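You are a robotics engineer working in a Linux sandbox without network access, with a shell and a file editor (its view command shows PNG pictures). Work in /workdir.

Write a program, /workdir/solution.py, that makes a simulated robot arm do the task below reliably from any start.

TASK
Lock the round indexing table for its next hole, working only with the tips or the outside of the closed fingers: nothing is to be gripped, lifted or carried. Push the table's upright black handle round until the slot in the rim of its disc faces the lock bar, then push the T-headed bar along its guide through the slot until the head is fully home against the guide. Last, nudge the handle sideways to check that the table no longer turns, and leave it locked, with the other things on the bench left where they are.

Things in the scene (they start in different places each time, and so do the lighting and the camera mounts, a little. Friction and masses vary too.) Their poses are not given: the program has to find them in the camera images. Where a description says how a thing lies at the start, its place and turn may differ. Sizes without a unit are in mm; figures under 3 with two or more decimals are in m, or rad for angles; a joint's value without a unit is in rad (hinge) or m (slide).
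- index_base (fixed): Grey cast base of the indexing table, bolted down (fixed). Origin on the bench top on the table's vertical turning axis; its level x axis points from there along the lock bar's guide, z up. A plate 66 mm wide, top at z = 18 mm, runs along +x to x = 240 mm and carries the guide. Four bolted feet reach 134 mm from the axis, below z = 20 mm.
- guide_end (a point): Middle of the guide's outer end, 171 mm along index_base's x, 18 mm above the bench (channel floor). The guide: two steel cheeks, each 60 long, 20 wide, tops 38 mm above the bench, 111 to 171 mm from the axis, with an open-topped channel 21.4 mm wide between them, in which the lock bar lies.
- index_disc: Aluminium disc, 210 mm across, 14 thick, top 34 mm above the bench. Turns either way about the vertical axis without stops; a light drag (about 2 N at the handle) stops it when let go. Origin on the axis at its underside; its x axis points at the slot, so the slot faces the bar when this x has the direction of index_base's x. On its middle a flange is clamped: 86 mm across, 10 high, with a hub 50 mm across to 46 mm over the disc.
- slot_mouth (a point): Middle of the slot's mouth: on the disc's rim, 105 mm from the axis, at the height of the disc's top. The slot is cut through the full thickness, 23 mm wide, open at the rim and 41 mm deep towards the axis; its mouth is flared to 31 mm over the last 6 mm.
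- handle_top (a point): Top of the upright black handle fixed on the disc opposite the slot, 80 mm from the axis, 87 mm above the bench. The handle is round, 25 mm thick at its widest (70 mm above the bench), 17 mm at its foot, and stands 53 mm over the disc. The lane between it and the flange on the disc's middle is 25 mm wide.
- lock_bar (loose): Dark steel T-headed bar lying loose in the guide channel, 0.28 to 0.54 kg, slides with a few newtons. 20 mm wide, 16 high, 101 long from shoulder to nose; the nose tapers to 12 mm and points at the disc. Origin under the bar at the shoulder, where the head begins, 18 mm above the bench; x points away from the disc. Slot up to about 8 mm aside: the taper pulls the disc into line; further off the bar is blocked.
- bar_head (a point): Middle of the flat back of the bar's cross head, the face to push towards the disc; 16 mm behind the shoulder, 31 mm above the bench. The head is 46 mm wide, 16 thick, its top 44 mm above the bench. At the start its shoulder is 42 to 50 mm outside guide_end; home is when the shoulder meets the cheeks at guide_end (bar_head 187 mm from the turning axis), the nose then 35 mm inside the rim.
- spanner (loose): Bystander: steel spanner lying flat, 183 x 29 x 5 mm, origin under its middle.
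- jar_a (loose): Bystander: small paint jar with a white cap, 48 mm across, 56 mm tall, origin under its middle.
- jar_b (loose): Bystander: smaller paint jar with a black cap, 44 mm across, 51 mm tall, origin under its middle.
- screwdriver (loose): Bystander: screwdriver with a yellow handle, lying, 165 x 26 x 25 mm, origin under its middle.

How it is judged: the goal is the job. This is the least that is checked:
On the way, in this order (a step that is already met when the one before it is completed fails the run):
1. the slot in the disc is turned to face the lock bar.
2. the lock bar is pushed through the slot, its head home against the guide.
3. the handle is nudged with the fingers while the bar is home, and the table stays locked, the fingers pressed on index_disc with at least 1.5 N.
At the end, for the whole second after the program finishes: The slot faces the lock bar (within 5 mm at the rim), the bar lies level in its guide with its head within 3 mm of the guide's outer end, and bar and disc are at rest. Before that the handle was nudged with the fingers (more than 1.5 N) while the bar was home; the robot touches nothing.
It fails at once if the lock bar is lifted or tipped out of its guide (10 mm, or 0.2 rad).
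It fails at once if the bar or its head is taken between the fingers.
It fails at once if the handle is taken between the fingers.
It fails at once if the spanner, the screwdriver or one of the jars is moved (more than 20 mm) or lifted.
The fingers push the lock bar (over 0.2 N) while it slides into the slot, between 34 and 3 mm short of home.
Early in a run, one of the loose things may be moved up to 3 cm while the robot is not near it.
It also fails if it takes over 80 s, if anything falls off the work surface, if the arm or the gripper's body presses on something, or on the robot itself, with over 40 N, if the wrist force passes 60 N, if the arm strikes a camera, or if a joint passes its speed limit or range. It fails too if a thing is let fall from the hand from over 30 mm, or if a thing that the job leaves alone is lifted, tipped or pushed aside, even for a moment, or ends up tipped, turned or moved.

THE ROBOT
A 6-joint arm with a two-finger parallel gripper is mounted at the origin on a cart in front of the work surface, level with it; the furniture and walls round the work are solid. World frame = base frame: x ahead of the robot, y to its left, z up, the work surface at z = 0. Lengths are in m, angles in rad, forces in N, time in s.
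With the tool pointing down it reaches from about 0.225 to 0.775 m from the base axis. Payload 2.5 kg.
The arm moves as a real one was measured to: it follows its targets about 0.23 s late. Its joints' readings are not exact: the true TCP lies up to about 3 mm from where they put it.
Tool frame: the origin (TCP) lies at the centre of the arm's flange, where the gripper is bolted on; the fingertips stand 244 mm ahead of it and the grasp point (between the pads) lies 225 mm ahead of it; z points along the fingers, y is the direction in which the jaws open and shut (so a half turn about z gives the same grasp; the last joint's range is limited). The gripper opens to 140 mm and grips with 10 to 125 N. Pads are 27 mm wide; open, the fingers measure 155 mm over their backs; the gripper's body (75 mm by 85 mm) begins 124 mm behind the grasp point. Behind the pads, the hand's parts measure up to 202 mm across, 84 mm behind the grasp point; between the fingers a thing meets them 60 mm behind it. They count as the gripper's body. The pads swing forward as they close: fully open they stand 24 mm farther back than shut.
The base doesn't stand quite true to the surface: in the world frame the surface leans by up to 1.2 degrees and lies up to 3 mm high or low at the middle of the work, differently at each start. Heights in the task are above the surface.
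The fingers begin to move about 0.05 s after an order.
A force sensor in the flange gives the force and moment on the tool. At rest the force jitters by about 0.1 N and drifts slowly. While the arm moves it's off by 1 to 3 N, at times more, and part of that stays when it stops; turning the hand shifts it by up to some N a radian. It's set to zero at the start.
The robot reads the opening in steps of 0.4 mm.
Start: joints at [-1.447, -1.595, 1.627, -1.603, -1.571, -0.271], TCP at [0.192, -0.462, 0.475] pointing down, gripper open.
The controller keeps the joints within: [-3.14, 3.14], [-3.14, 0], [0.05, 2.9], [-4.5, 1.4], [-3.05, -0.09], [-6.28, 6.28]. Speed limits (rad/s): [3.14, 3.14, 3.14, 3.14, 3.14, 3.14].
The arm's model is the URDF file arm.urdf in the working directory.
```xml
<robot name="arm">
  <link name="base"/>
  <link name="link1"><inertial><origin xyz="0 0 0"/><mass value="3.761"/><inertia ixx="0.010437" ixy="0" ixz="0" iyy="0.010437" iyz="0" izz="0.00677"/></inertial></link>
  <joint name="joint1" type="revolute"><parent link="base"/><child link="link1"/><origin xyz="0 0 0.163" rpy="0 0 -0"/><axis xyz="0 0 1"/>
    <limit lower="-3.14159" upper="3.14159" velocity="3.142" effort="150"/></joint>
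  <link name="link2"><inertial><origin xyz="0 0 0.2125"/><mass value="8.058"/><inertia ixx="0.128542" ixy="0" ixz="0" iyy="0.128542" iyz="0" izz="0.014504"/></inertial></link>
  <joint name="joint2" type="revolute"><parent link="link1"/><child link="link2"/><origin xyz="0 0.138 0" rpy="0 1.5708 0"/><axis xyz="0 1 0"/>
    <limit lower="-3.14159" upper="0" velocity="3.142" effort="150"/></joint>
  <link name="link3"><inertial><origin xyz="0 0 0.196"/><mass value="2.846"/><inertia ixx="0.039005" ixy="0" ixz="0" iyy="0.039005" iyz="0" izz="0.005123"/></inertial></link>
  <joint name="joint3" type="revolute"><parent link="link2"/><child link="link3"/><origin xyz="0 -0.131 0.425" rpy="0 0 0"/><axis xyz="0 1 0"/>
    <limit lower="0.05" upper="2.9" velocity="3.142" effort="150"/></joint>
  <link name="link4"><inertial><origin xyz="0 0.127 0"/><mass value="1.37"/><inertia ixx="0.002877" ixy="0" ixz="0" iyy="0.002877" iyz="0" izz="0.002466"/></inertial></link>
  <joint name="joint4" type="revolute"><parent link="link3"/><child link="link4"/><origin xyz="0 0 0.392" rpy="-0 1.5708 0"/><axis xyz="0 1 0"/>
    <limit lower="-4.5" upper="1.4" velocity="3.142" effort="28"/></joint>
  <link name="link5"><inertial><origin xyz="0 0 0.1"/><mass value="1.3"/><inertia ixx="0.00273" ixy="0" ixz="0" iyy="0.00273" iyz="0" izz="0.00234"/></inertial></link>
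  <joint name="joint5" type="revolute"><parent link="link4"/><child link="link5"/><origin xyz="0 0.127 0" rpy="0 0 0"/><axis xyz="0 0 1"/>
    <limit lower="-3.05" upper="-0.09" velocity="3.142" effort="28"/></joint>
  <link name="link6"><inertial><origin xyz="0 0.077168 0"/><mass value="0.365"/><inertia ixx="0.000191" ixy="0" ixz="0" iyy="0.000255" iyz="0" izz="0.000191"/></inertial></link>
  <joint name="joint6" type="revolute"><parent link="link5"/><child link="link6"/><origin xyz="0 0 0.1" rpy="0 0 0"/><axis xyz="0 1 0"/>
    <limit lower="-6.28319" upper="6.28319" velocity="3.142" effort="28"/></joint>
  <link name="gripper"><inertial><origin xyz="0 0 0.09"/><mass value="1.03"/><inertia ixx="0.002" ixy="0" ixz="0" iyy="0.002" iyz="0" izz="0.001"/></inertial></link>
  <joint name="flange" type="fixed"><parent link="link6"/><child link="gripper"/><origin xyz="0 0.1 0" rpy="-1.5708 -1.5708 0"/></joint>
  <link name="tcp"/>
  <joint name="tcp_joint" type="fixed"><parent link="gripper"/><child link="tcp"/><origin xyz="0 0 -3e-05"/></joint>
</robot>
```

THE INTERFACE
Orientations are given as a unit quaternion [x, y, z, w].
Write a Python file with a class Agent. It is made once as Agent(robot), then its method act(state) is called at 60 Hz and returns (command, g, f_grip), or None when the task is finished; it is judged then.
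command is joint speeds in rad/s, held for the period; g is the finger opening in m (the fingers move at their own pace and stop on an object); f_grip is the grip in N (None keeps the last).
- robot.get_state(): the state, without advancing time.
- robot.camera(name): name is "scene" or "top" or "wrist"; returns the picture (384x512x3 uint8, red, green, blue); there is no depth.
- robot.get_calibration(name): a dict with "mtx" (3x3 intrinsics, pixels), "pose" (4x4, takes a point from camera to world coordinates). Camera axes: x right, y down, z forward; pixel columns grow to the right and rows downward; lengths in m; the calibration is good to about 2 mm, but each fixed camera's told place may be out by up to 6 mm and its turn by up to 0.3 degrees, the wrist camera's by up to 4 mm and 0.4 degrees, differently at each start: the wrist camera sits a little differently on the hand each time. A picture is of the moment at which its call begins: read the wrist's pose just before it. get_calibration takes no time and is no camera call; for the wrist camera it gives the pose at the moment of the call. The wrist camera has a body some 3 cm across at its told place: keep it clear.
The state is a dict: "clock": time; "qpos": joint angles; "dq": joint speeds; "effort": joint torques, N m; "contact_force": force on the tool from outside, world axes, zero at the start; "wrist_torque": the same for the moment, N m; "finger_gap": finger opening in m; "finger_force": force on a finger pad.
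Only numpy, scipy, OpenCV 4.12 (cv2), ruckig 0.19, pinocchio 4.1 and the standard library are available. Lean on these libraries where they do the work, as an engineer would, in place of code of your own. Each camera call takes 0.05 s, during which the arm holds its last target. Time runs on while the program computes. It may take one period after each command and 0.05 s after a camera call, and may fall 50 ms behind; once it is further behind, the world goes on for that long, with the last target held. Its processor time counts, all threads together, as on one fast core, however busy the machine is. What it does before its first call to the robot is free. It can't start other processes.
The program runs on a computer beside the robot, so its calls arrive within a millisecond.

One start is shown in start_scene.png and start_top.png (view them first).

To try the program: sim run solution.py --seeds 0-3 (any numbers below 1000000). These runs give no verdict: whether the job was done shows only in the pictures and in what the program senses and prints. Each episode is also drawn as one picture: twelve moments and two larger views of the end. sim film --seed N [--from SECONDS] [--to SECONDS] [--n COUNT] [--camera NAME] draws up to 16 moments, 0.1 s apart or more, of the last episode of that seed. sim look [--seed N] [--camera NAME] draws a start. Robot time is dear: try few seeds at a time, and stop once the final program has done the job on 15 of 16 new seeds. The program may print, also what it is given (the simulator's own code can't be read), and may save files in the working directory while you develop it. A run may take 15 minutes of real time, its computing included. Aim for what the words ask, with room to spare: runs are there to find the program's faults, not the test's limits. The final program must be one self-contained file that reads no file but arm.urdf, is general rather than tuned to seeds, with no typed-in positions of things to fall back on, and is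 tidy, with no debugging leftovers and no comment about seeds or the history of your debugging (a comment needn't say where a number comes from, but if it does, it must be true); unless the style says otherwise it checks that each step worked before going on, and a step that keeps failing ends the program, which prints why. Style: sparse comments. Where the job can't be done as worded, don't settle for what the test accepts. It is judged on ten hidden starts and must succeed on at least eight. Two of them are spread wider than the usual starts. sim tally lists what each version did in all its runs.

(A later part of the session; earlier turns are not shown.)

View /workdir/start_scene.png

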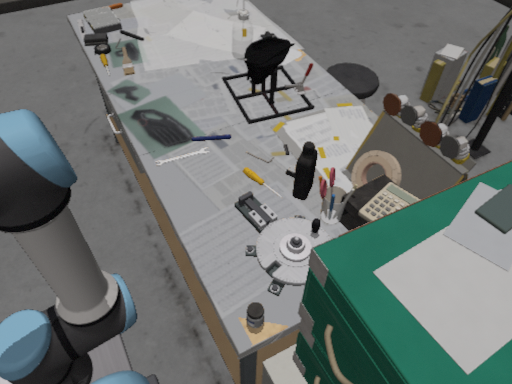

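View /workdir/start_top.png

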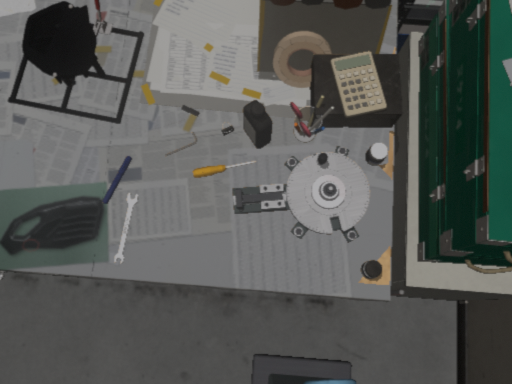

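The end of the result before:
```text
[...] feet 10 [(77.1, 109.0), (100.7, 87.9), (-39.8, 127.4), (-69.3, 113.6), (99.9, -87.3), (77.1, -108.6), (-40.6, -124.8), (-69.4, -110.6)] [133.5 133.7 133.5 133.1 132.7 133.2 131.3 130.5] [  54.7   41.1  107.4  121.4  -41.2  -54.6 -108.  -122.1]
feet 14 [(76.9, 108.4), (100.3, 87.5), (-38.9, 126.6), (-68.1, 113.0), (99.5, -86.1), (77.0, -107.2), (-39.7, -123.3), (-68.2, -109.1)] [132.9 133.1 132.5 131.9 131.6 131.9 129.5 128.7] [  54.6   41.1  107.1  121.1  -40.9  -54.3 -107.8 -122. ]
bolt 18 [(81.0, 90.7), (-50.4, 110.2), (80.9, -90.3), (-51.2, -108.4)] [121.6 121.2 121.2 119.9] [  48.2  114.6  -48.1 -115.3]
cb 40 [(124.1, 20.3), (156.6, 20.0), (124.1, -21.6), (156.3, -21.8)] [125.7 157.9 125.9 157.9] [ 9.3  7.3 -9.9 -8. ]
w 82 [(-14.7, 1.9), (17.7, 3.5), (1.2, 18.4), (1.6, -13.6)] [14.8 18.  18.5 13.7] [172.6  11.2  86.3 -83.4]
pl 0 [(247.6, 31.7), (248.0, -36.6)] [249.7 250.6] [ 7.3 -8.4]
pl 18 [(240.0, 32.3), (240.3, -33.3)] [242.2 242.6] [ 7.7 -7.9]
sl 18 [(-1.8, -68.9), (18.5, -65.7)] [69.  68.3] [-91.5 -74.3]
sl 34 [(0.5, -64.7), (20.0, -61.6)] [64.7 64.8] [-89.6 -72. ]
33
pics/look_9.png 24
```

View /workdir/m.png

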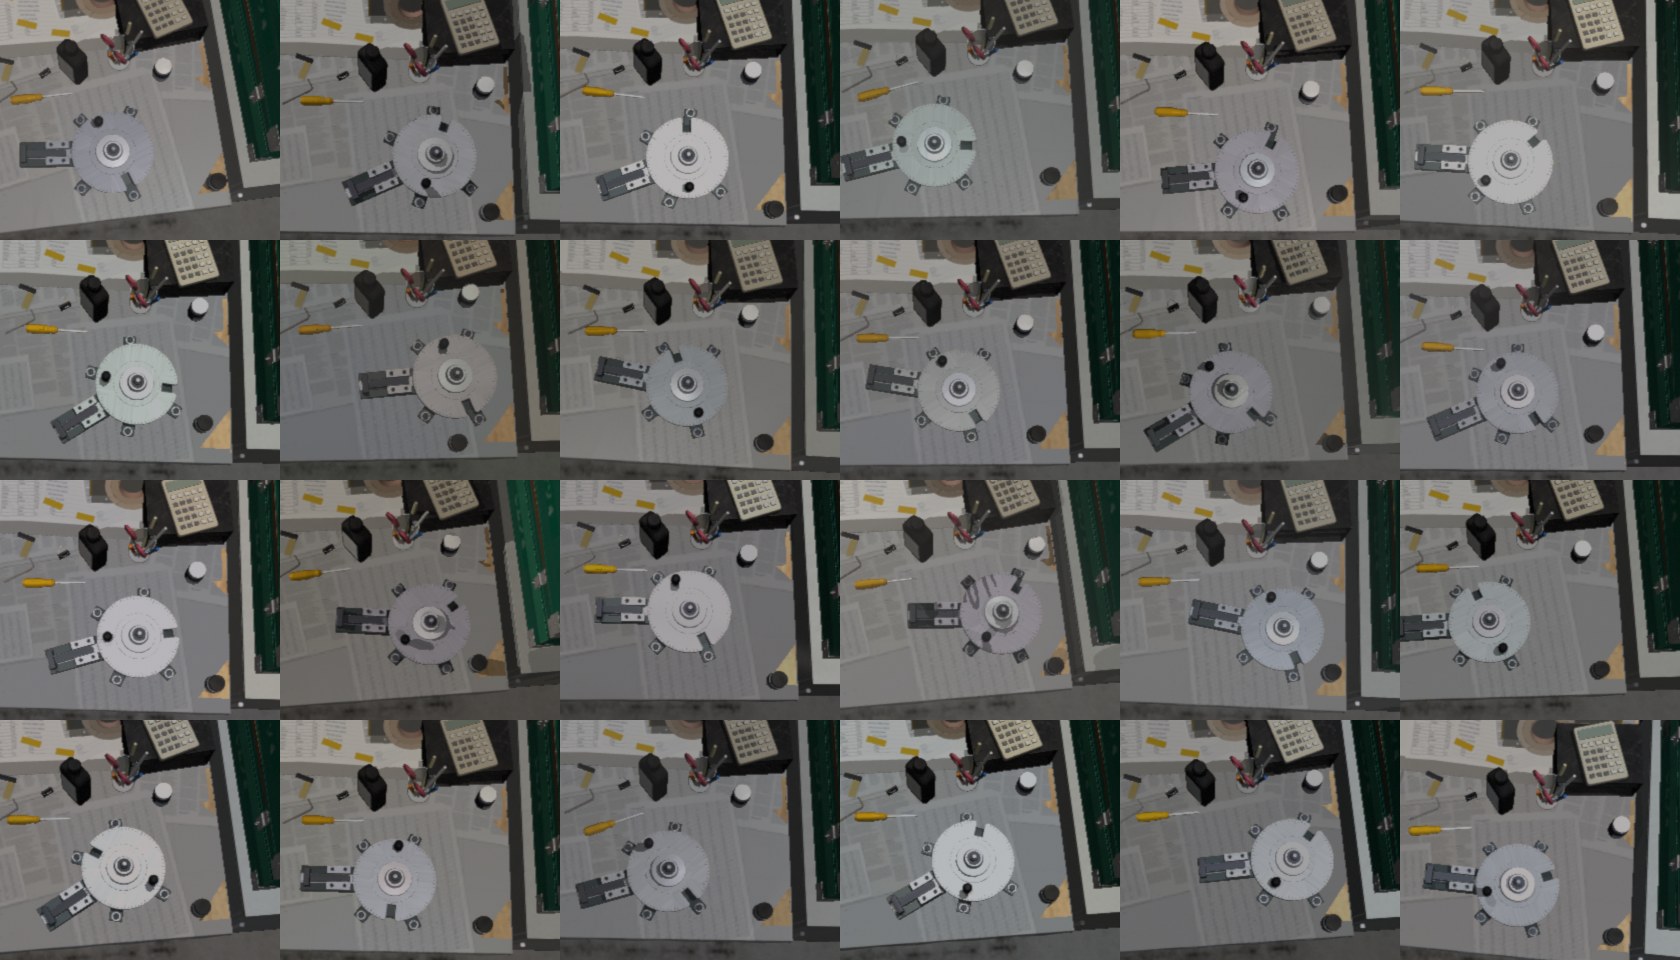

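```bash
cd /workdir; cat > solution.py <<'E'
"""Lock the indexing table: turn the disc, push the bar home, check with a nudge.

The top camera finds the table roughly; a model is then fitted to its edges in wrist pictures.
All pushing is done with the back of the closed fingers.
"""
from collections import deque
from dataclasses import dataclass, replace

import cv2
import numpy as np
import pinocchio as pin
from ruckig import InputParameter, Ruckig, Synchronization, Trajectory
from scipy.optimize import least_squares
from scipy.spatial.transform import Rotation

cv2.setNumThreads(1)

DT = 1 / 60
MM = 1e-3

# Hand
TIP = 0.244
FINGER_BACK = 7.5 * MM
GRIP = 80.0
MAX_JOINT_SPEED = 2.8
MAX_HAND_TURN = 5.6
SWING_RADIUS = 0.33

# Table, in the frame of its base
RIM = 105 * MM
HANDLE_ORBIT = 80 * MM
HANDLE_RADIUS = 12.5 * MM
GUIDE_END = 171 * MM
HEAD = 16 * MM
FEET = np.radians([48, -48, 115, -115])

# Fingertip heights above the bench
LOOK_Z = 0.235
CLEAR_Z = 0.125
HANDLE_Z = 55 * MM
BAR_Z = 30 * MM

# Leaning in over the disc keeps the wrist and knuckles away from things round the table.
HANDLE_LEAN = 0.2
# Leaning back makes the very tip meet the bar's head, at mid height.
BAR_LEAN = 0.06

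SLOT_TOLERANCE = 2.5 * MM
BUMP_FORCE = 15.0
SEAT_FORCE = 14.0
NUDGE_FORCE = 7.0
TIME_LIMIT = 78.0


class Failure(Exception):
    pass


def wrap(angle):
    return (angle + np.pi) % (2 * np.pi) - np.pi


def unit(angle):
    return np.array([np.cos(angle), np.sin(angle)])


def spin(xy, angle):
    c, s = np.cos(angle), np.sin(angle)
    return np.asarray(xy) @ np.array([[c, s], [-s, c]])


def lift(xy, z):
    xy = np.asarray(xy, float)
    return np.concatenate([xy, np.broadcast_to(z, xy.shape[:-1])[..., None]], axis=-1)


def box(x0, x1, y0, y1):
    return np.array([[x0, y0], [x1, y0], [x1, y1], [x0, y1]], float)


def circle(radius, centre=(0, 0), count=32):
    return centre + radius * unit(np.arange(count) * 2 * np.pi / count).T


@dataclass
class Table:
    origin: np.ndarray
    yaw: float
    tilt: tuple = (0.0, 0.0)
    slot: float = 0.0  # angle from the guide to the slot
    gap: float = 0.0  # bar's distance from home

    def rotation(self):
        return Rotation.from_euler("zyx", [self.yaw, *self.tilt]).as_matrix()

    def world(self, points):
        return self.origin + np.asarray(points) @ self.rotation().T

    def local(self, points):
        return (points - self.origin) @ self.rotation()


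class View:
    def __init__(self, image, calibration):
        self.colour = image.astype(np.float32)
        self.grey = self.colour.mean(axis=2)
        self.mtx = np.asarray(calibration["mtx"])
        pose = np.asarray(calibration["pose"])
        self.axes, self.eye = pose[:3, :3], pose[:3, 3]

    def pixels(self, points):
        p = (points - self.eye) @ self.axes @ self.mtx.T
        return p[..., :2] / p[..., 2:]

    def at(self, pixels, image=None):
        return cv2.remap(self.grey if image is None else image, pixels.astype(np.float32), None,
                         cv2.INTER_LINEAR, borderMode=cv2.BORDER_REPLICATE)

    def sample(self, points, image=None):
        return self.at(self.pixels(points), image)


def base_shapes():
    """The table from above, without its moving details: (outline in mm, height in mm, grey)."""
    bench, dark, light = 140, 65, 170
    shapes = [(circle(120), 0, bench), (box(0, 256, -48, 48), 0, bench)]
    shapes += [(spin(box(0, 143, -26, 26), a), 0, bench) for a in FEET]
    for a in FEET:
        shapes += [(spin(box(0, 133, -16, 16), a), 8, dark), (circle(11, 121 * unit(a)), 10, light),
                   (circle(8, 121 * unit(a)), 18, dark)]
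    shapes.append((box(0, 240, -33, 33), 18, dark))
    for side in (1, -1):
        shapes.append((box(111, 171, 10.7 * side, 30.7 * side), 38, light))
        shapes += [(circle(5, (x, 20.7 * side)), 40, dark) for x in (124.5, 157)]
    return shapes + [(circle(105), 34, 155), (circle(43), 44, light), (circle(16), 82, dark)]


def match_table(view, centre, reach, yaws, step):
    """Correlate a drawing of the table with the picture laid flat; return the best pose and score."""
    plane, half = 25 * MM, int(0.27 / step)
    ticks = np.arange(-half - int(reach / step), half + int(reach / step) + 1) * step
    grid = centre + np.stack(np.meshgrid(ticks, ticks), axis=-1)
    blur = max(0.4 * step * view.mtx[0, 0] / view.eye[2], 0.3)
    flat = view.sample(lift(grid, plane), cv2.GaussianBlur(view.grey, (0, 0), blur))
    shapes, eye = base_shapes(), view.eye[:2] - centre
    best = (None, -1.0)
    for yaw in yaws:
        drawing = np.full((2 * half + 1,) * 2, shapes[0][2], np.uint8)
        mask = np.zeros_like(drawing)
        for outline, z, grey in shapes:
            xy = eye + (spin(outline * MM, yaw) - eye) * (view.eye[2] - plane) / (view.eye[2] - z * MM)
            polygon = [np.round((xy / step + half) * 16).astype(np.int32)]
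            cv2.fillPoly(drawing, polygon, grey, cv2.LINE_AA, 4)
            cv2.fillPoly(mask, polygon, 1, cv2.LINE_8, 4)
        x, y, w, h = cv2.boundingRect(mask)
        crop = np.s_[y:y + h, x:x + w]
        field = flat[y:len(flat) - len(mask) + y + h, x:len(flat) - len(mask) + x + w]
        scores = cv2.matchTemplate(field, drawing[crop].astype(np.float32), cv2.TM_CCOEFF_NORMED,
                                   mask=mask[crop].astype(np.float32))
        scores[~(np.abs(scores) <= 1)] = 0
        _, score, _, (col, row) = cv2.minMaxLoc(scores)
        if score > best[1]:
            best = Table(lift(grid[row + half, col + half], 0.0), wrap(yaw)), score
    return best


def refine_match(view, table):
    return match_table(view, table.origin[:2], 0.03, table.yaw + np.radians(np.arange(-6, 6.1, 1.5)), 2 * MM)


def find_table(view):
    ahead = view.axes[:, 2]
    centre = (view.eye - ahead * view.eye[2] / ahead[2])[:2]
    table, _ = match_table(view, centre, 0.4, np.radians(np.arange(0, 360, 5)), 5 * MM)
    return refine_match(view, table)


def find_slot(view, table):
    """Slot angle, from the darkest spot on the handle's orbit."""
    angles = np.radians(np.arange(-180, 180))
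    spot = np.vstack([circle(r * MM, (-HANDLE_ORBIT, 0), 12) for r in (4, 8, 11)])
    points = lift([spin(spot, a) for a in angles], 70 * MM)
    return angles[np.argmin(np.log(view.sample(table.world(points)) + 10).mean(axis=1))]


def find_gap(view, table):
    """Bar's distance from home, from the back edge of its head, which is bluer than what lies behind."""
    smooth = cv2.GaussianBlur(view.colour, (0, 0), 0.7) + 10
    blueness = np.log(smooth[..., 2] / smooth[..., 1])
    gaps = np.arange(-20, 90, 0.5) * MM
    grid = np.stack(np.meshgrid(GUIDE_END + HEAD + gaps, np.arange(-20, 21) * MM), axis=-1)
    profile = view.sample(table.world(lift(grid, 44 * MM)), blueness).mean(axis=0)
    ramp = np.linspace(0.3, 1, 16)
    return gaps[np.argmax(np.correlate(profile, np.r_[ramp, 0, -ramp[::-1]], "valid")) + len(ramp)]


def model_edges():
    """Edge points: x, y, normal from dark to light, top z, bottom z, bottom's inset, on the disc or not."""
    rows = []

    def line(a, b, normal, top, bottom=None, turn=0.0, on_disc=0):
        for p in np.linspace(a, b, int(np.hypot(*np.subtract(a, b)) / 3) + 1):
            rows.append([*spin(p, turn), *spin(normal, turn), top, top if bottom is None else bottom, 0, on_disc])

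    def arc(centre, radius, angles, outward, top, bottom=None, inset=0, on_disc=0):
        for n in unit(np.asarray(angles)).T:
            rows.append([*(centre + radius * n), *(outward * n), top, top if bottom is None else bottom, inset, on_disc])

    full = np.radians(np.arange(0, 360, 15))
    for s in (1, -1):
        line((176, 33 * s), (236, 33 * s), (0, s), 18, 0)
        line((171, 14 * s), (171, 29 * s), (-1, 0), 38)
        line((111, 14 * s), (111, 29 * s), (1, 0), 38)
        line((132, 10.7 * s), (168, 10.7 * s), (0, s), 38)
        line((67, 11.5 * s), (88, 11.5 * s), (0, s), 34, on_disc=1)
        arc((0, 0), 105, s * np.radians([9, 11, 13, 15]), -1, 34)
        for x in (124.5, 157):
            arc((x, 20.7 * s), 5, full[::3], 1, 40)
        for a in FEET:
            line((116, 16 * s), (130, 16 * s), (0, s), 8, 0, turn=a)
    for a in FEET:
        line((133, -13), (133, 13), (1, 0), 8, 0, turn=a)
        arc((0, 0), 105, a + np.radians([-7, -5.5, 5.5, 7]), -1, 34)
    arc((0, 0), 16, full, 1, 82)
    arc((-80, 0), 12.5, full, 1, 70, 36, inset=4, on_disc=1)
    edges = np.array(rows)
    edges[:, [0, 1, 4, 5, 6]] *= MM
    return edges


EDGES = model_edges()


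def edge_points(view, table):
    """The model's edge points, on the outline as this camera sees it, and their normals, in the base frame."""
    xy, normal = EDGES[:, :2].copy(), EDGES[:, 2:4].copy()
    top, bottom, inset, on_disc = EDGES[:, 4:].T
    for v in (xy, normal):
        v[on_disc > 0] = spin(v[on_disc > 0], table.slot)
    eye = table.local(view.eye)
    slope = ((xy - eye[:2]) * normal).sum(axis=1) / (eye[2] - top)
    low = slope * (top - bottom) < -inset
    return lift(xy - normal * (inset * low)[:, None], np.where(low, bottom, top)), lift(normal, 0.0)


def fit_table(view, table):
    """Fit the table's pose and slot angle to edges; also return the matched shares of base and disc edges."""
    on_disc = EDGES[:, 7] > 0

    def unpack(x):
        return Table(x[:3].copy(), x[3], tuple(x[4:6]), wrap(x[6]))

    x = np.r_[table.origin, table.yaw, table.tilt, table.slot]
    for span in (7, 5, 3, 2, 2):
        table = unpack(x)
        points, normals = edge_points(view, table)
        uv = view.pixels(table.world(points))
        across = view.pixels(table.world(points + MM * normals)) - uv
        across /= np.linalg.norm(across, axis=1, keepdims=True)
        offsets = np.arange(-span, span + 0.01, 0.125)
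        scan = uv[:, None] + offsets[:, None] * across[:, None]
        rise = view.at(scan + 0.75 * across[:, None]) - view.at(scan - 0.75 * across[:, None])
        peak = rise.argmax(axis=1)
        found = (rise.max(axis=1) > 8) & (peak > 0) & (peak < len(offsets) - 1)
        found &= ((uv > span) & (uv < np.array(view.grey.shape[::-1]) - span)).all(axis=1)
        seen = uv + offsets[peak, None] * across

        def misses(x):
            moved = points.copy()
            moved[on_disc, :2] = spin(points[on_disc, :2], x[6] - table.slot)
            return ((view.pixels(unpack(x).world(moved)) - seen) * across).sum(axis=1)

        # The bench is nearly level, so tilt is pulled towards zero.
        x = least_squares(lambda x: np.r_[misses(x)[found], np.repeat(x[4:6] * 25, 25)], x, loss="cauchy",
                          f_scale=0.25 * span, x_scale=[1, 1, 1, 10, 10, 10, 10], ftol=1e-4).x
    matched = found & (np.abs(misses(x)) < 1)
    return unpack(x), matched[~on_disc].mean(), matched[on_disc].mean()


def measure(view, guess):
    table, _ = refine_match(view, guess)
    table.slot = find_slot(view, table)
    table, base_share, disc_share = fit_table(view, table)
    table.gap = find_gap(view, table)
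    return table if base_share > 0.45 and disc_share > 0.35 else None


class Arm:
    """Kinematics. A pose is the fingertip's x, y, z, the hand's turn, and its leans towards its x and y."""

    def __init__(self):
        self.model = pin.buildModelFromUrdf("arm.urdf")
        self.data = self.model.createData()
        self.frame = self.model.getFrameId("tcp")

    def flange(self, q):
        pin.framesForwardKinematics(self.model, self.data, q)
        return self.data.oMf[self.frame]

    def tip(self, q):
        return self.flange(q).act(np.array([0, 0, TIP]))

    def joints(self, pose, q):
        rotation = pin.rpy.rpyToMatrix(np.pi - pose[5], pose[4], pose[3])
        position = pose[:3] - TIP * rotation[:, 2]
        q = np.r_[q[:5], q[0] - pose[3]]
        for _ in range(60):
            now = self.flange(q)
            error = np.r_[position - now.translation, pin.log3(rotation @ now.rotation.T)]
            if np.abs(error).max() < 1e-6:
                return q
            jacobian = pin.computeFrameJacobian(self.model, self.data, q, self.frame, pin.LOCAL_WORLD_ALIGNED)
            step = np.linalg.solve(jacobian, error)
            q = q + step * min(1.0, 0.3 / np.abs(step).max())
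        raise Failure(f"the arm cannot reach {pose[:3].round(3)}")


def profile(start, goal, speed, acceleration):
    """Jerk-limited straight move, one point per period."""
    start, goal = np.atleast_1d(start), np.atleast_1d(goal)
    n = len(start)
    request, trajectory = InputParameter(n), Trajectory(n)
    request.current_position, request.target_position = start.tolist(), goal.tolist()
    request.max_velocity = (np.ones(n) * speed).tolist()
    request.max_acceleration = (np.ones(n) * acceleration).tolist()
    request.max_jerk = (np.ones(n) * acceleration * 8).tolist()
    request.synchronization = Synchronization.Phase
    Ruckig(n).calculate(request, trajectory)
    for k in range(int(trajectory.duration / DT) + 1):
        yield np.array(trajectory.at_time(min((k + 1) * DT, trajectory.duration))[0])


def look_pose(table, side):
    """Pose that shows the whole table beyond the fingers; side = -1 or 1 picks one of two opposite views."""
    return np.r_[table.world([0.06, -side * 0.045, LOOK_Z]), table.yaw + side * np.pi / 2, 0, 0]


def handle_pose(table, slot, direction, z=HANDLE_Z):
    """Pose that just touches the handle, to turn it in the given direction, with the slot at this angle."""
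    xy = spin([-HANDLE_ORBIT, direction * (HANDLE_RADIUS + FINGER_BACK)], slot)
    return np.r_[table.world(lift(xy, z)), table.yaw + slot, HANDLE_LEAN, 0]


def bar_pose(table, gap, z=BAR_Z):
    """Pose that just touches the bar's head when the bar is this far from home."""
    return np.r_[table.world([GUIDE_END + HEAD + gap + FINGER_BACK, 0, z]), table.yaw - np.pi / 2, 0, BAR_LEAN]


class Agent:
    def __init__(self, robot):
        self.arm = Arm()
        self.robot = robot
        self.job = self.run()
        self.forces = deque(maxlen=15)
        self.state = self.q = self.pose = self.table = None
        self.zero = np.zeros(3)

    def act(self, state):
        self.state = state
        self.forces.append(np.array(state["contact_force"]))
        if self.q is None:
            self.q = np.array(state["qpos"])
        try:
            if state["clock"] > TIME_LIMIT:
                raise Failure("out of time")
            target = next(self.job, None)
        except Failure as failure:
            print(f"Stopped: {failure}.")
            return None
        if target is None:
            return None
        speed = (target - self.q) / DT
        speed /= max(1.0, np.abs(speed).max() / MAX_JOINT_SPEED)
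        self.q = self.q + speed * DT
        return speed, 0.0, GRIP

    # Sensing

    def view(self, name):
        calibration = self.robot.get_calibration(name)
        return View(self.robot.camera(name), calibration)

    def tip(self):
        return self.arm.tip(np.array(self.state["qpos"]))

    def force(self):
        return np.mean(list(self.forces)[-4:], axis=0) - self.zero

    # Motion: these generators yield one joint target per period.

    def hold(self, seconds):
        for _ in range(round(seconds / DT)):
            yield self.q

    def settle(self, tolerance=0.002):
        for _ in range(round(1 / DT)):
            if np.abs(self.state["qpos"] - self.q).max() < tolerance:
                return
            yield self.q

    def tare(self):
        yield from self.settle()
        yield from self.hold(self.forces.maxlen * DT)
        self.zero = np.mean(self.forces, axis=0)

    def follow(self, poses, limit=np.inf):
        """Track the poses; if the force passes the limit, stop where the arm is and return True."""
        for pose in poses:
            if np.linalg.norm(self.force()) > limit:
                self.pose = np.r_[self.tip(), self.pose[3:]]
                halt = self.arm.joints(self.pose, self.q)
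                for q in np.linspace(self.q, halt, 4)[1:]:
                    yield q
                return True
            self.pose = pose
            yield self.arm.joints(pose, self.q)
        return False

    def move(self, goal, speed=0.35, limit=np.inf):
        poses = profile(self.pose, goal, [speed] * 3 + [2.3, 0.6, 0.6], [0.9] * 3 + [6, 2, 2])
        return (yield from self.follow(poses, limit))

    def unwind(self, pose, sweep=0.0):
        """The same pose with the hand's turn nearest the present one that leaves room for the sweep."""
        turns = [pose[3] + 2 * np.pi * k for k in range(-2, 3)]
        turns = [t for t in turns if max(abs(t), abs(t + sweep)) < MAX_HAND_TURN]
        return np.r_[pose[:3], min(turns, key=lambda t: abs(t - self.pose[3])), pose[4:]]

    def at_height(self, pose, z):
        return np.r_[pose[:2], self.table.origin[2] + z, pose[3:]]

    def rise(self):
        yield from self.move(self.at_height(self.pose, CLEAR_Z))

    def descend(self, pose, sweep=0.0):
        """Come down on the pose from above; return False, back on top, if something is in the way."""
        pose = self.unwind(pose, sweep)
        yield from self.move(self.at_height(pose, CLEAR_Z))
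        yield from self.tare()
        if (yield from self.move(pose, 0.06, limit=8.0)):
            print("Met something on the way down.")
            yield from self.rise()
            return False
        yield from self.tare()
        return True

    def slide(self, pose_at, start, end, speed, limit=np.inf):
        """Follow a one-parameter family of poses, keeping the hand's present winding."""
        winding = np.zeros(6)
        winding[3] = 2 * np.pi * round((self.pose[3] - pose_at(start)[3]) / (2 * np.pi))
        poses = (pose_at(s[0]) + winding for s in profile(start, end, speed, max(3 * speed, 0.1)))
        return (yield from self.follow(poses, limit))

    def swing_to(self, pose):
        """Leave the start with the hand drawn in, to pass inside the furniture."""
        tip = self.tip()
        drawn_in = np.r_[tip[:2] * SWING_RADIUS / np.hypot(*tip[:2]), tip[2], self.q[0] - self.q[5], 0, 0]
        folded = self.arm.joints(drawn_in, self.q)
        goal = self.arm.joints(pose, np.r_[np.arctan2(pose[1], pose[0]), self.q[1:]])
        folded[0] = self.q[0]
        for q in (folded, np.r_[goal[0], folded[1:5], goal[5]], goal):
            yield from profile(self.q, q, 1.4, 3.0)
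        self.pose = pose

    # The job

    def look(self, side=-1):
        """Measure the table from above, shifting the hand and its shadow if the picture does not fit."""
        for shift in ([0, 0, 0], [0.03, 0, 0.02], [-0.03, 0, 0.04]):
            pose = self.unwind(look_pose(self.table, side))
            pose[:3] += self.table.rotation() @ shift
            yield from self.move(pose)
            yield from self.settle(0.001)
            seen = measure(self.view("wrist"), self.table)
            if seen is not None:
                self.table.slot, self.table.gap = seen.slot, seen.gap
                print(f"{self.state['clock']:.1f} s: slot {seen.slot * RIM / MM:+.1f} mm round the rim, "
                      f"bar {seen.gap / MM:.1f} mm from home.")
                return seen
        raise Failure("the table is not recognised in the wrist pictures")

    def locate(self):
        for _ in range(3):
            self.table, score = find_table(self.view("top"))
            if score > 0.45:
                break
            yield from self.hold(0.5)
        else:
            raise Failure("the table is not found in the top picture")
        yield from self.swing_to(look_pose(self.table, -1))
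        # The camera's mounting error cancels between two opposite views.
        first = yield from self.look(-1)
        self.table = replace(first)
        second = yield from self.look(1)
        self.table = replace(second, origin=(first.origin + second.origin) / 2,
                             yaw=first.yaw + wrap(second.yaw - first.yaw) / 2,
                             tilt=tuple(np.add(first.tilt, second.tilt) / 2))

    def turn_disc(self):
        table = self.table
        run_up = 12 * MM / HANDLE_ORBIT
        aim = {1: 0.0, -1: 0.0}
        blocked = 0
        for _ in range(5):
            if abs(table.slot) * RIM < SLOT_TOLERANCE:
                return
            direction = -blocked or (-1 if table.slot > 0 else 1)
            start = -direction * (-direction * table.slot % (2 * np.pi) + run_up)
            end = aim[direction]

            def pose_at(slot):
                return handle_pose(table, slot, direction)

            blocked = direction
            if (yield from self.descend(pose_at(start), end - start)):
                if (yield from self.slide(pose_at, start, end, 0.7, BUMP_FORCE)):
                    print("Met something while turning the disc.")
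                    end += wrap(self.pose[3] - table.yaw - end)
                else:
                    blocked = 0
                    yield from self.settle()
                yield from self.slide(pose_at, end, end - direction * run_up / 2, 0.7)
                yield from self.settle(0.005)
                yield from self.rise()
            yield from self.look()
            if not blocked and abs(table.slot) < run_up:
                aim[direction] -= table.slot
            if abs(table.slot) < run_up:
                blocked = 0
        if abs(table.slot) * RIM > SLOT_TOLERANCE:
            raise Failure("the slot could not be turned to face the bar")

    def push_bar(self):
        """Push until the bar stops hard; return whether it stopped where home is."""
        table = self.table
        start, near = table.gap + 10 * MM, 6 * MM

        def pose_at(gap):
            return bar_pose(table, gap)

        if not (yield from self.descend(pose_at(start))):
            return False
        stopped = yield from self.slide(pose_at, start, near, 0.02, BUMP_FORCE)
        if not stopped:
            stopped = yield from self.slide(pose_at, near, -8 * MM, 0.004, SEAT_FORCE)
        yield from self.hold(0.3)
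        gap = table.local(self.tip())[0] - (GUIDE_END + HEAD + FINGER_BACK)
        print(f"Bar {'stopped' if stopped else 'did not stop'} with the fingers {gap / MM:+.1f} mm from home.")
        yield from self.slide(pose_at, gap, gap + 8 * MM, 0.04)
        yield from self.settle(0.005)
        yield from self.rise()
        return stopped and abs(gap) < near

    def lock(self):
        for _ in range(3):
            yield from self.turn_disc()
            felt_home = yield from self.push_bar()
            yield from self.look()
            if felt_home and self.table.gap < 3 * MM:
                return
        raise Failure("the bar does not go home")

    def nudge(self):
        """Press the handle sideways, harder than the disc's drag; return whether it held."""
        table = self.table
        direction = 1 if np.sin(table.yaw) > 0 else -1  # from the robot's side
        start = table.slot - direction * 8 * MM / HANDLE_ORBIT
        end = direction * 8 * MM / HANDLE_ORBIT

        def pose_at(slot):
            return handle_pose(table, slot, direction)

        if not (yield from self.descend(pose_at(start))):
            return False
        held = yield from self.slide(pose_at, start, end, 0.005 / HANDLE_ORBIT, NUDGE_FORCE)
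        yield from self.hold(0.5)
        print(f"Handle {'held' if held else 'gave way'} under {np.linalg.norm(self.force()):.1f} N.")
        yield from self.move(self.unwind(pose_at(start)), 0.04)
        yield from self.settle(0.005)
        yield from self.rise()
        return held

    def run(self):
        yield from self.locate()
        for _ in range(2):
            yield from self.lock()
            held = yield from self.nudge()
            yield from self.look()
            if held and abs(self.table.slot) * RIM < 4.5 * MM and self.table.gap < 3 * MM:
                print("The table is locked.")
                return
        raise Failure("the table does not stay locked")
E
cat > t0.py <<'E'
import pickle,glob,time,cv2,numpy as np
from solution import *
np.set_printoptions(precision=4,suppress=True,linewidth=150)
p,l=pickle.load(open('d/p1.pk','rb'))
t0=time.process_time();T,s=find_table(View(p[0]['top'][1],p[0]['top'][0]));print(T,s,time.process_time()-t0)
for o in p[1:]:
    v=View(o['wrist'][1],o['wrist'][0]);t0=time.process_time()
    t,s=refine_match(v,T);t.slot=find_slot(v,t);t2,a,b=fit_table(v,t)
    print(t.origin,s,t2.origin,np.degrees([t2.yaw,*t2.tilt,t2.slot,t.slot]),a,b,find_gap(v,t2),time.process_time()-t0)
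f=sorted(glob.glob('pics/look_*'),key=lambda s:int(s[10:-4]));f=f[:6]+f[8:]
out=[]
for i in f:
    im=cv2.imread(i);v=View(im[...,::-1],p[0]['top'][0]);t,s=find_table(v);t.slot=find_slot(v,t);print(i,t.origin,round(np.degrees(t.yaw)),round(np.degrees(t.slot)),round(s,2))
    for u in v.pixels(t.world(edge_points(v,t)[0]))[::2]: im[int(u[1]+.5),int(u[0]+.5)]=(0,0,255)
    out.append(im[100:300,160:440])
cv2.imwrite('m.png',np.vstack([np.hstack(out[k:k+6]) for k in range(0,30,6)]))
E
python3 t0.py
```

View /workdir/m.png

```text
Table(origin=array([0.5871, 0.1341, 0.    ]), yaw=np.float64(1.5097098029750953), tilt=(0.0, 0.0), slot=0.0, gap=0.0) 0.7687807083129883 1.0168324699999998
[0.5811 0.1301 0.    ] 0.5974198579788208 [ 0.582   0.1304 -0.0003] [ 86.9355  -0.1552  -0.0536 -81.3309 -81.    ] 0.8185483870967742 0.7 0.046 0.1338343420000001
[0.5871 0.1361 0.    ] 0.6167275309562683 [ 0.5881  0.1364 -0.0011] [ 86.9352  -0.1976   0.3587 -81.1887 -80.    ] 0.8104838709677419 0.925 0.0465 0.1287000810000003
[0.5811 0.1301 0.    ] 0.6409372091293335 [ 0.5818  0.1307 -0.0009] [ 86.9269  -0.0015  -0.0548 -81.4878 -81.    ] 0.7701612903225806 0.65 0.0465 0.12651125500000004
[0.5811 0.1301 0.    ] 0.5481764078140259 [ 0.5816  0.1314 -0.0017] [ 86.947    0.371   -0.2295 -82.1005 -81.    ] 0.6895161290322581 0.325 -0.007 0.14412445000000007
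[0.5871 0.1301 0.    ] 0.5299702882766724 [ 0.5868  0.1298 -0.0004] [ 86.8475  -0.5681   0.0815 -49.9882 -55.    ] 0.657258064516129 0.05 0.0815 0.1507221900000002
pics/look_1.png [0.5901 0.1001 0.    ] 120 132 0.75
pics/look_2.png [0.5871 0.1341 0.    ] 87 -80 0.77
pics/look_3.png [0.5931 0.0441 0.    ] 103 77 0.76
pics/look_4.png [0.5001 0.2081 0.    ] 98 -73 0.75
pics/look_5.png [0.5921 0.0441 0.    ] 110 53 0.72
pics/look_6.png [0.5441 0.1101 0.    ] 90 -56 0.73
pics/look_9.png [0.5521 0.1641 0.    ] 90 116 0.77
pics/look_10.png [0.5391 0.0591 0.    ] 111 -131 0.78
pics/look_11.png [0.5381 0.1271 0.    ] 108 -109 0.73
pics/look_12.png [0.5711 0.2121 0.    ] 103 165 0.78
pics/look_13.png [0.5001 0.1051 0.    ] 93 -124 0.79
pics/look_14.png [0.5271 0.1721 0.    ] 85 -135 0.74
pics/look_15.png [0.5721 0.1021 0.    ] 120 142 0.75
pics/look_16.png [0.5861 0.0071 0.    ] 93 105 0.76
pics/look_17.png [0.5671 0.1271 0.    ] 77 -59 0.79
pics/look_18.png [0.5551 0.1491 0.    ] 78 132 0.79
pics/look_19.png [0.5521 0.1681 0.    ] 120 103 0.76
pics/look_20.png [0.5511 0.1521 0.    ] 111 100 0.76
pics/look_21.png [0.5381 0.1001 0.    ] 103 171 0.73
pics/look_22.png [0.5701 0.0691 0.    ] 85 -140 0.77
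pics/look_23.png [0.6041 0.1221 0.    ] 87 117 0.71
pics/look_24.png [0.5951 0.0391 0.    ] 88 -122 0.74
pics/look_25.png [0.5561 0.0371 0.    ] 77 125 0.78
pics/look_26.png [0.5811 0.2221 0.    ] 93 -71 0.78
pics/look_27.png [0.5611 0.1371 0.    ] 121 -62 0.75
pics/look_28.png [0.5311 0.1601 0.    ] 87 85 0.8
pics/look_29.png [0.5551 0.1751 0.    ] 103 114 0.76
pics/look_30.png [0.5781 0.1101 0.    ] 118 -134 0.72
pics/look_31.png [0.5801 0.0121 0.    ] 95 -132 0.73
pics/look_32.png [0.5181 0.1521 0.    ] 82 -157 0.77
```

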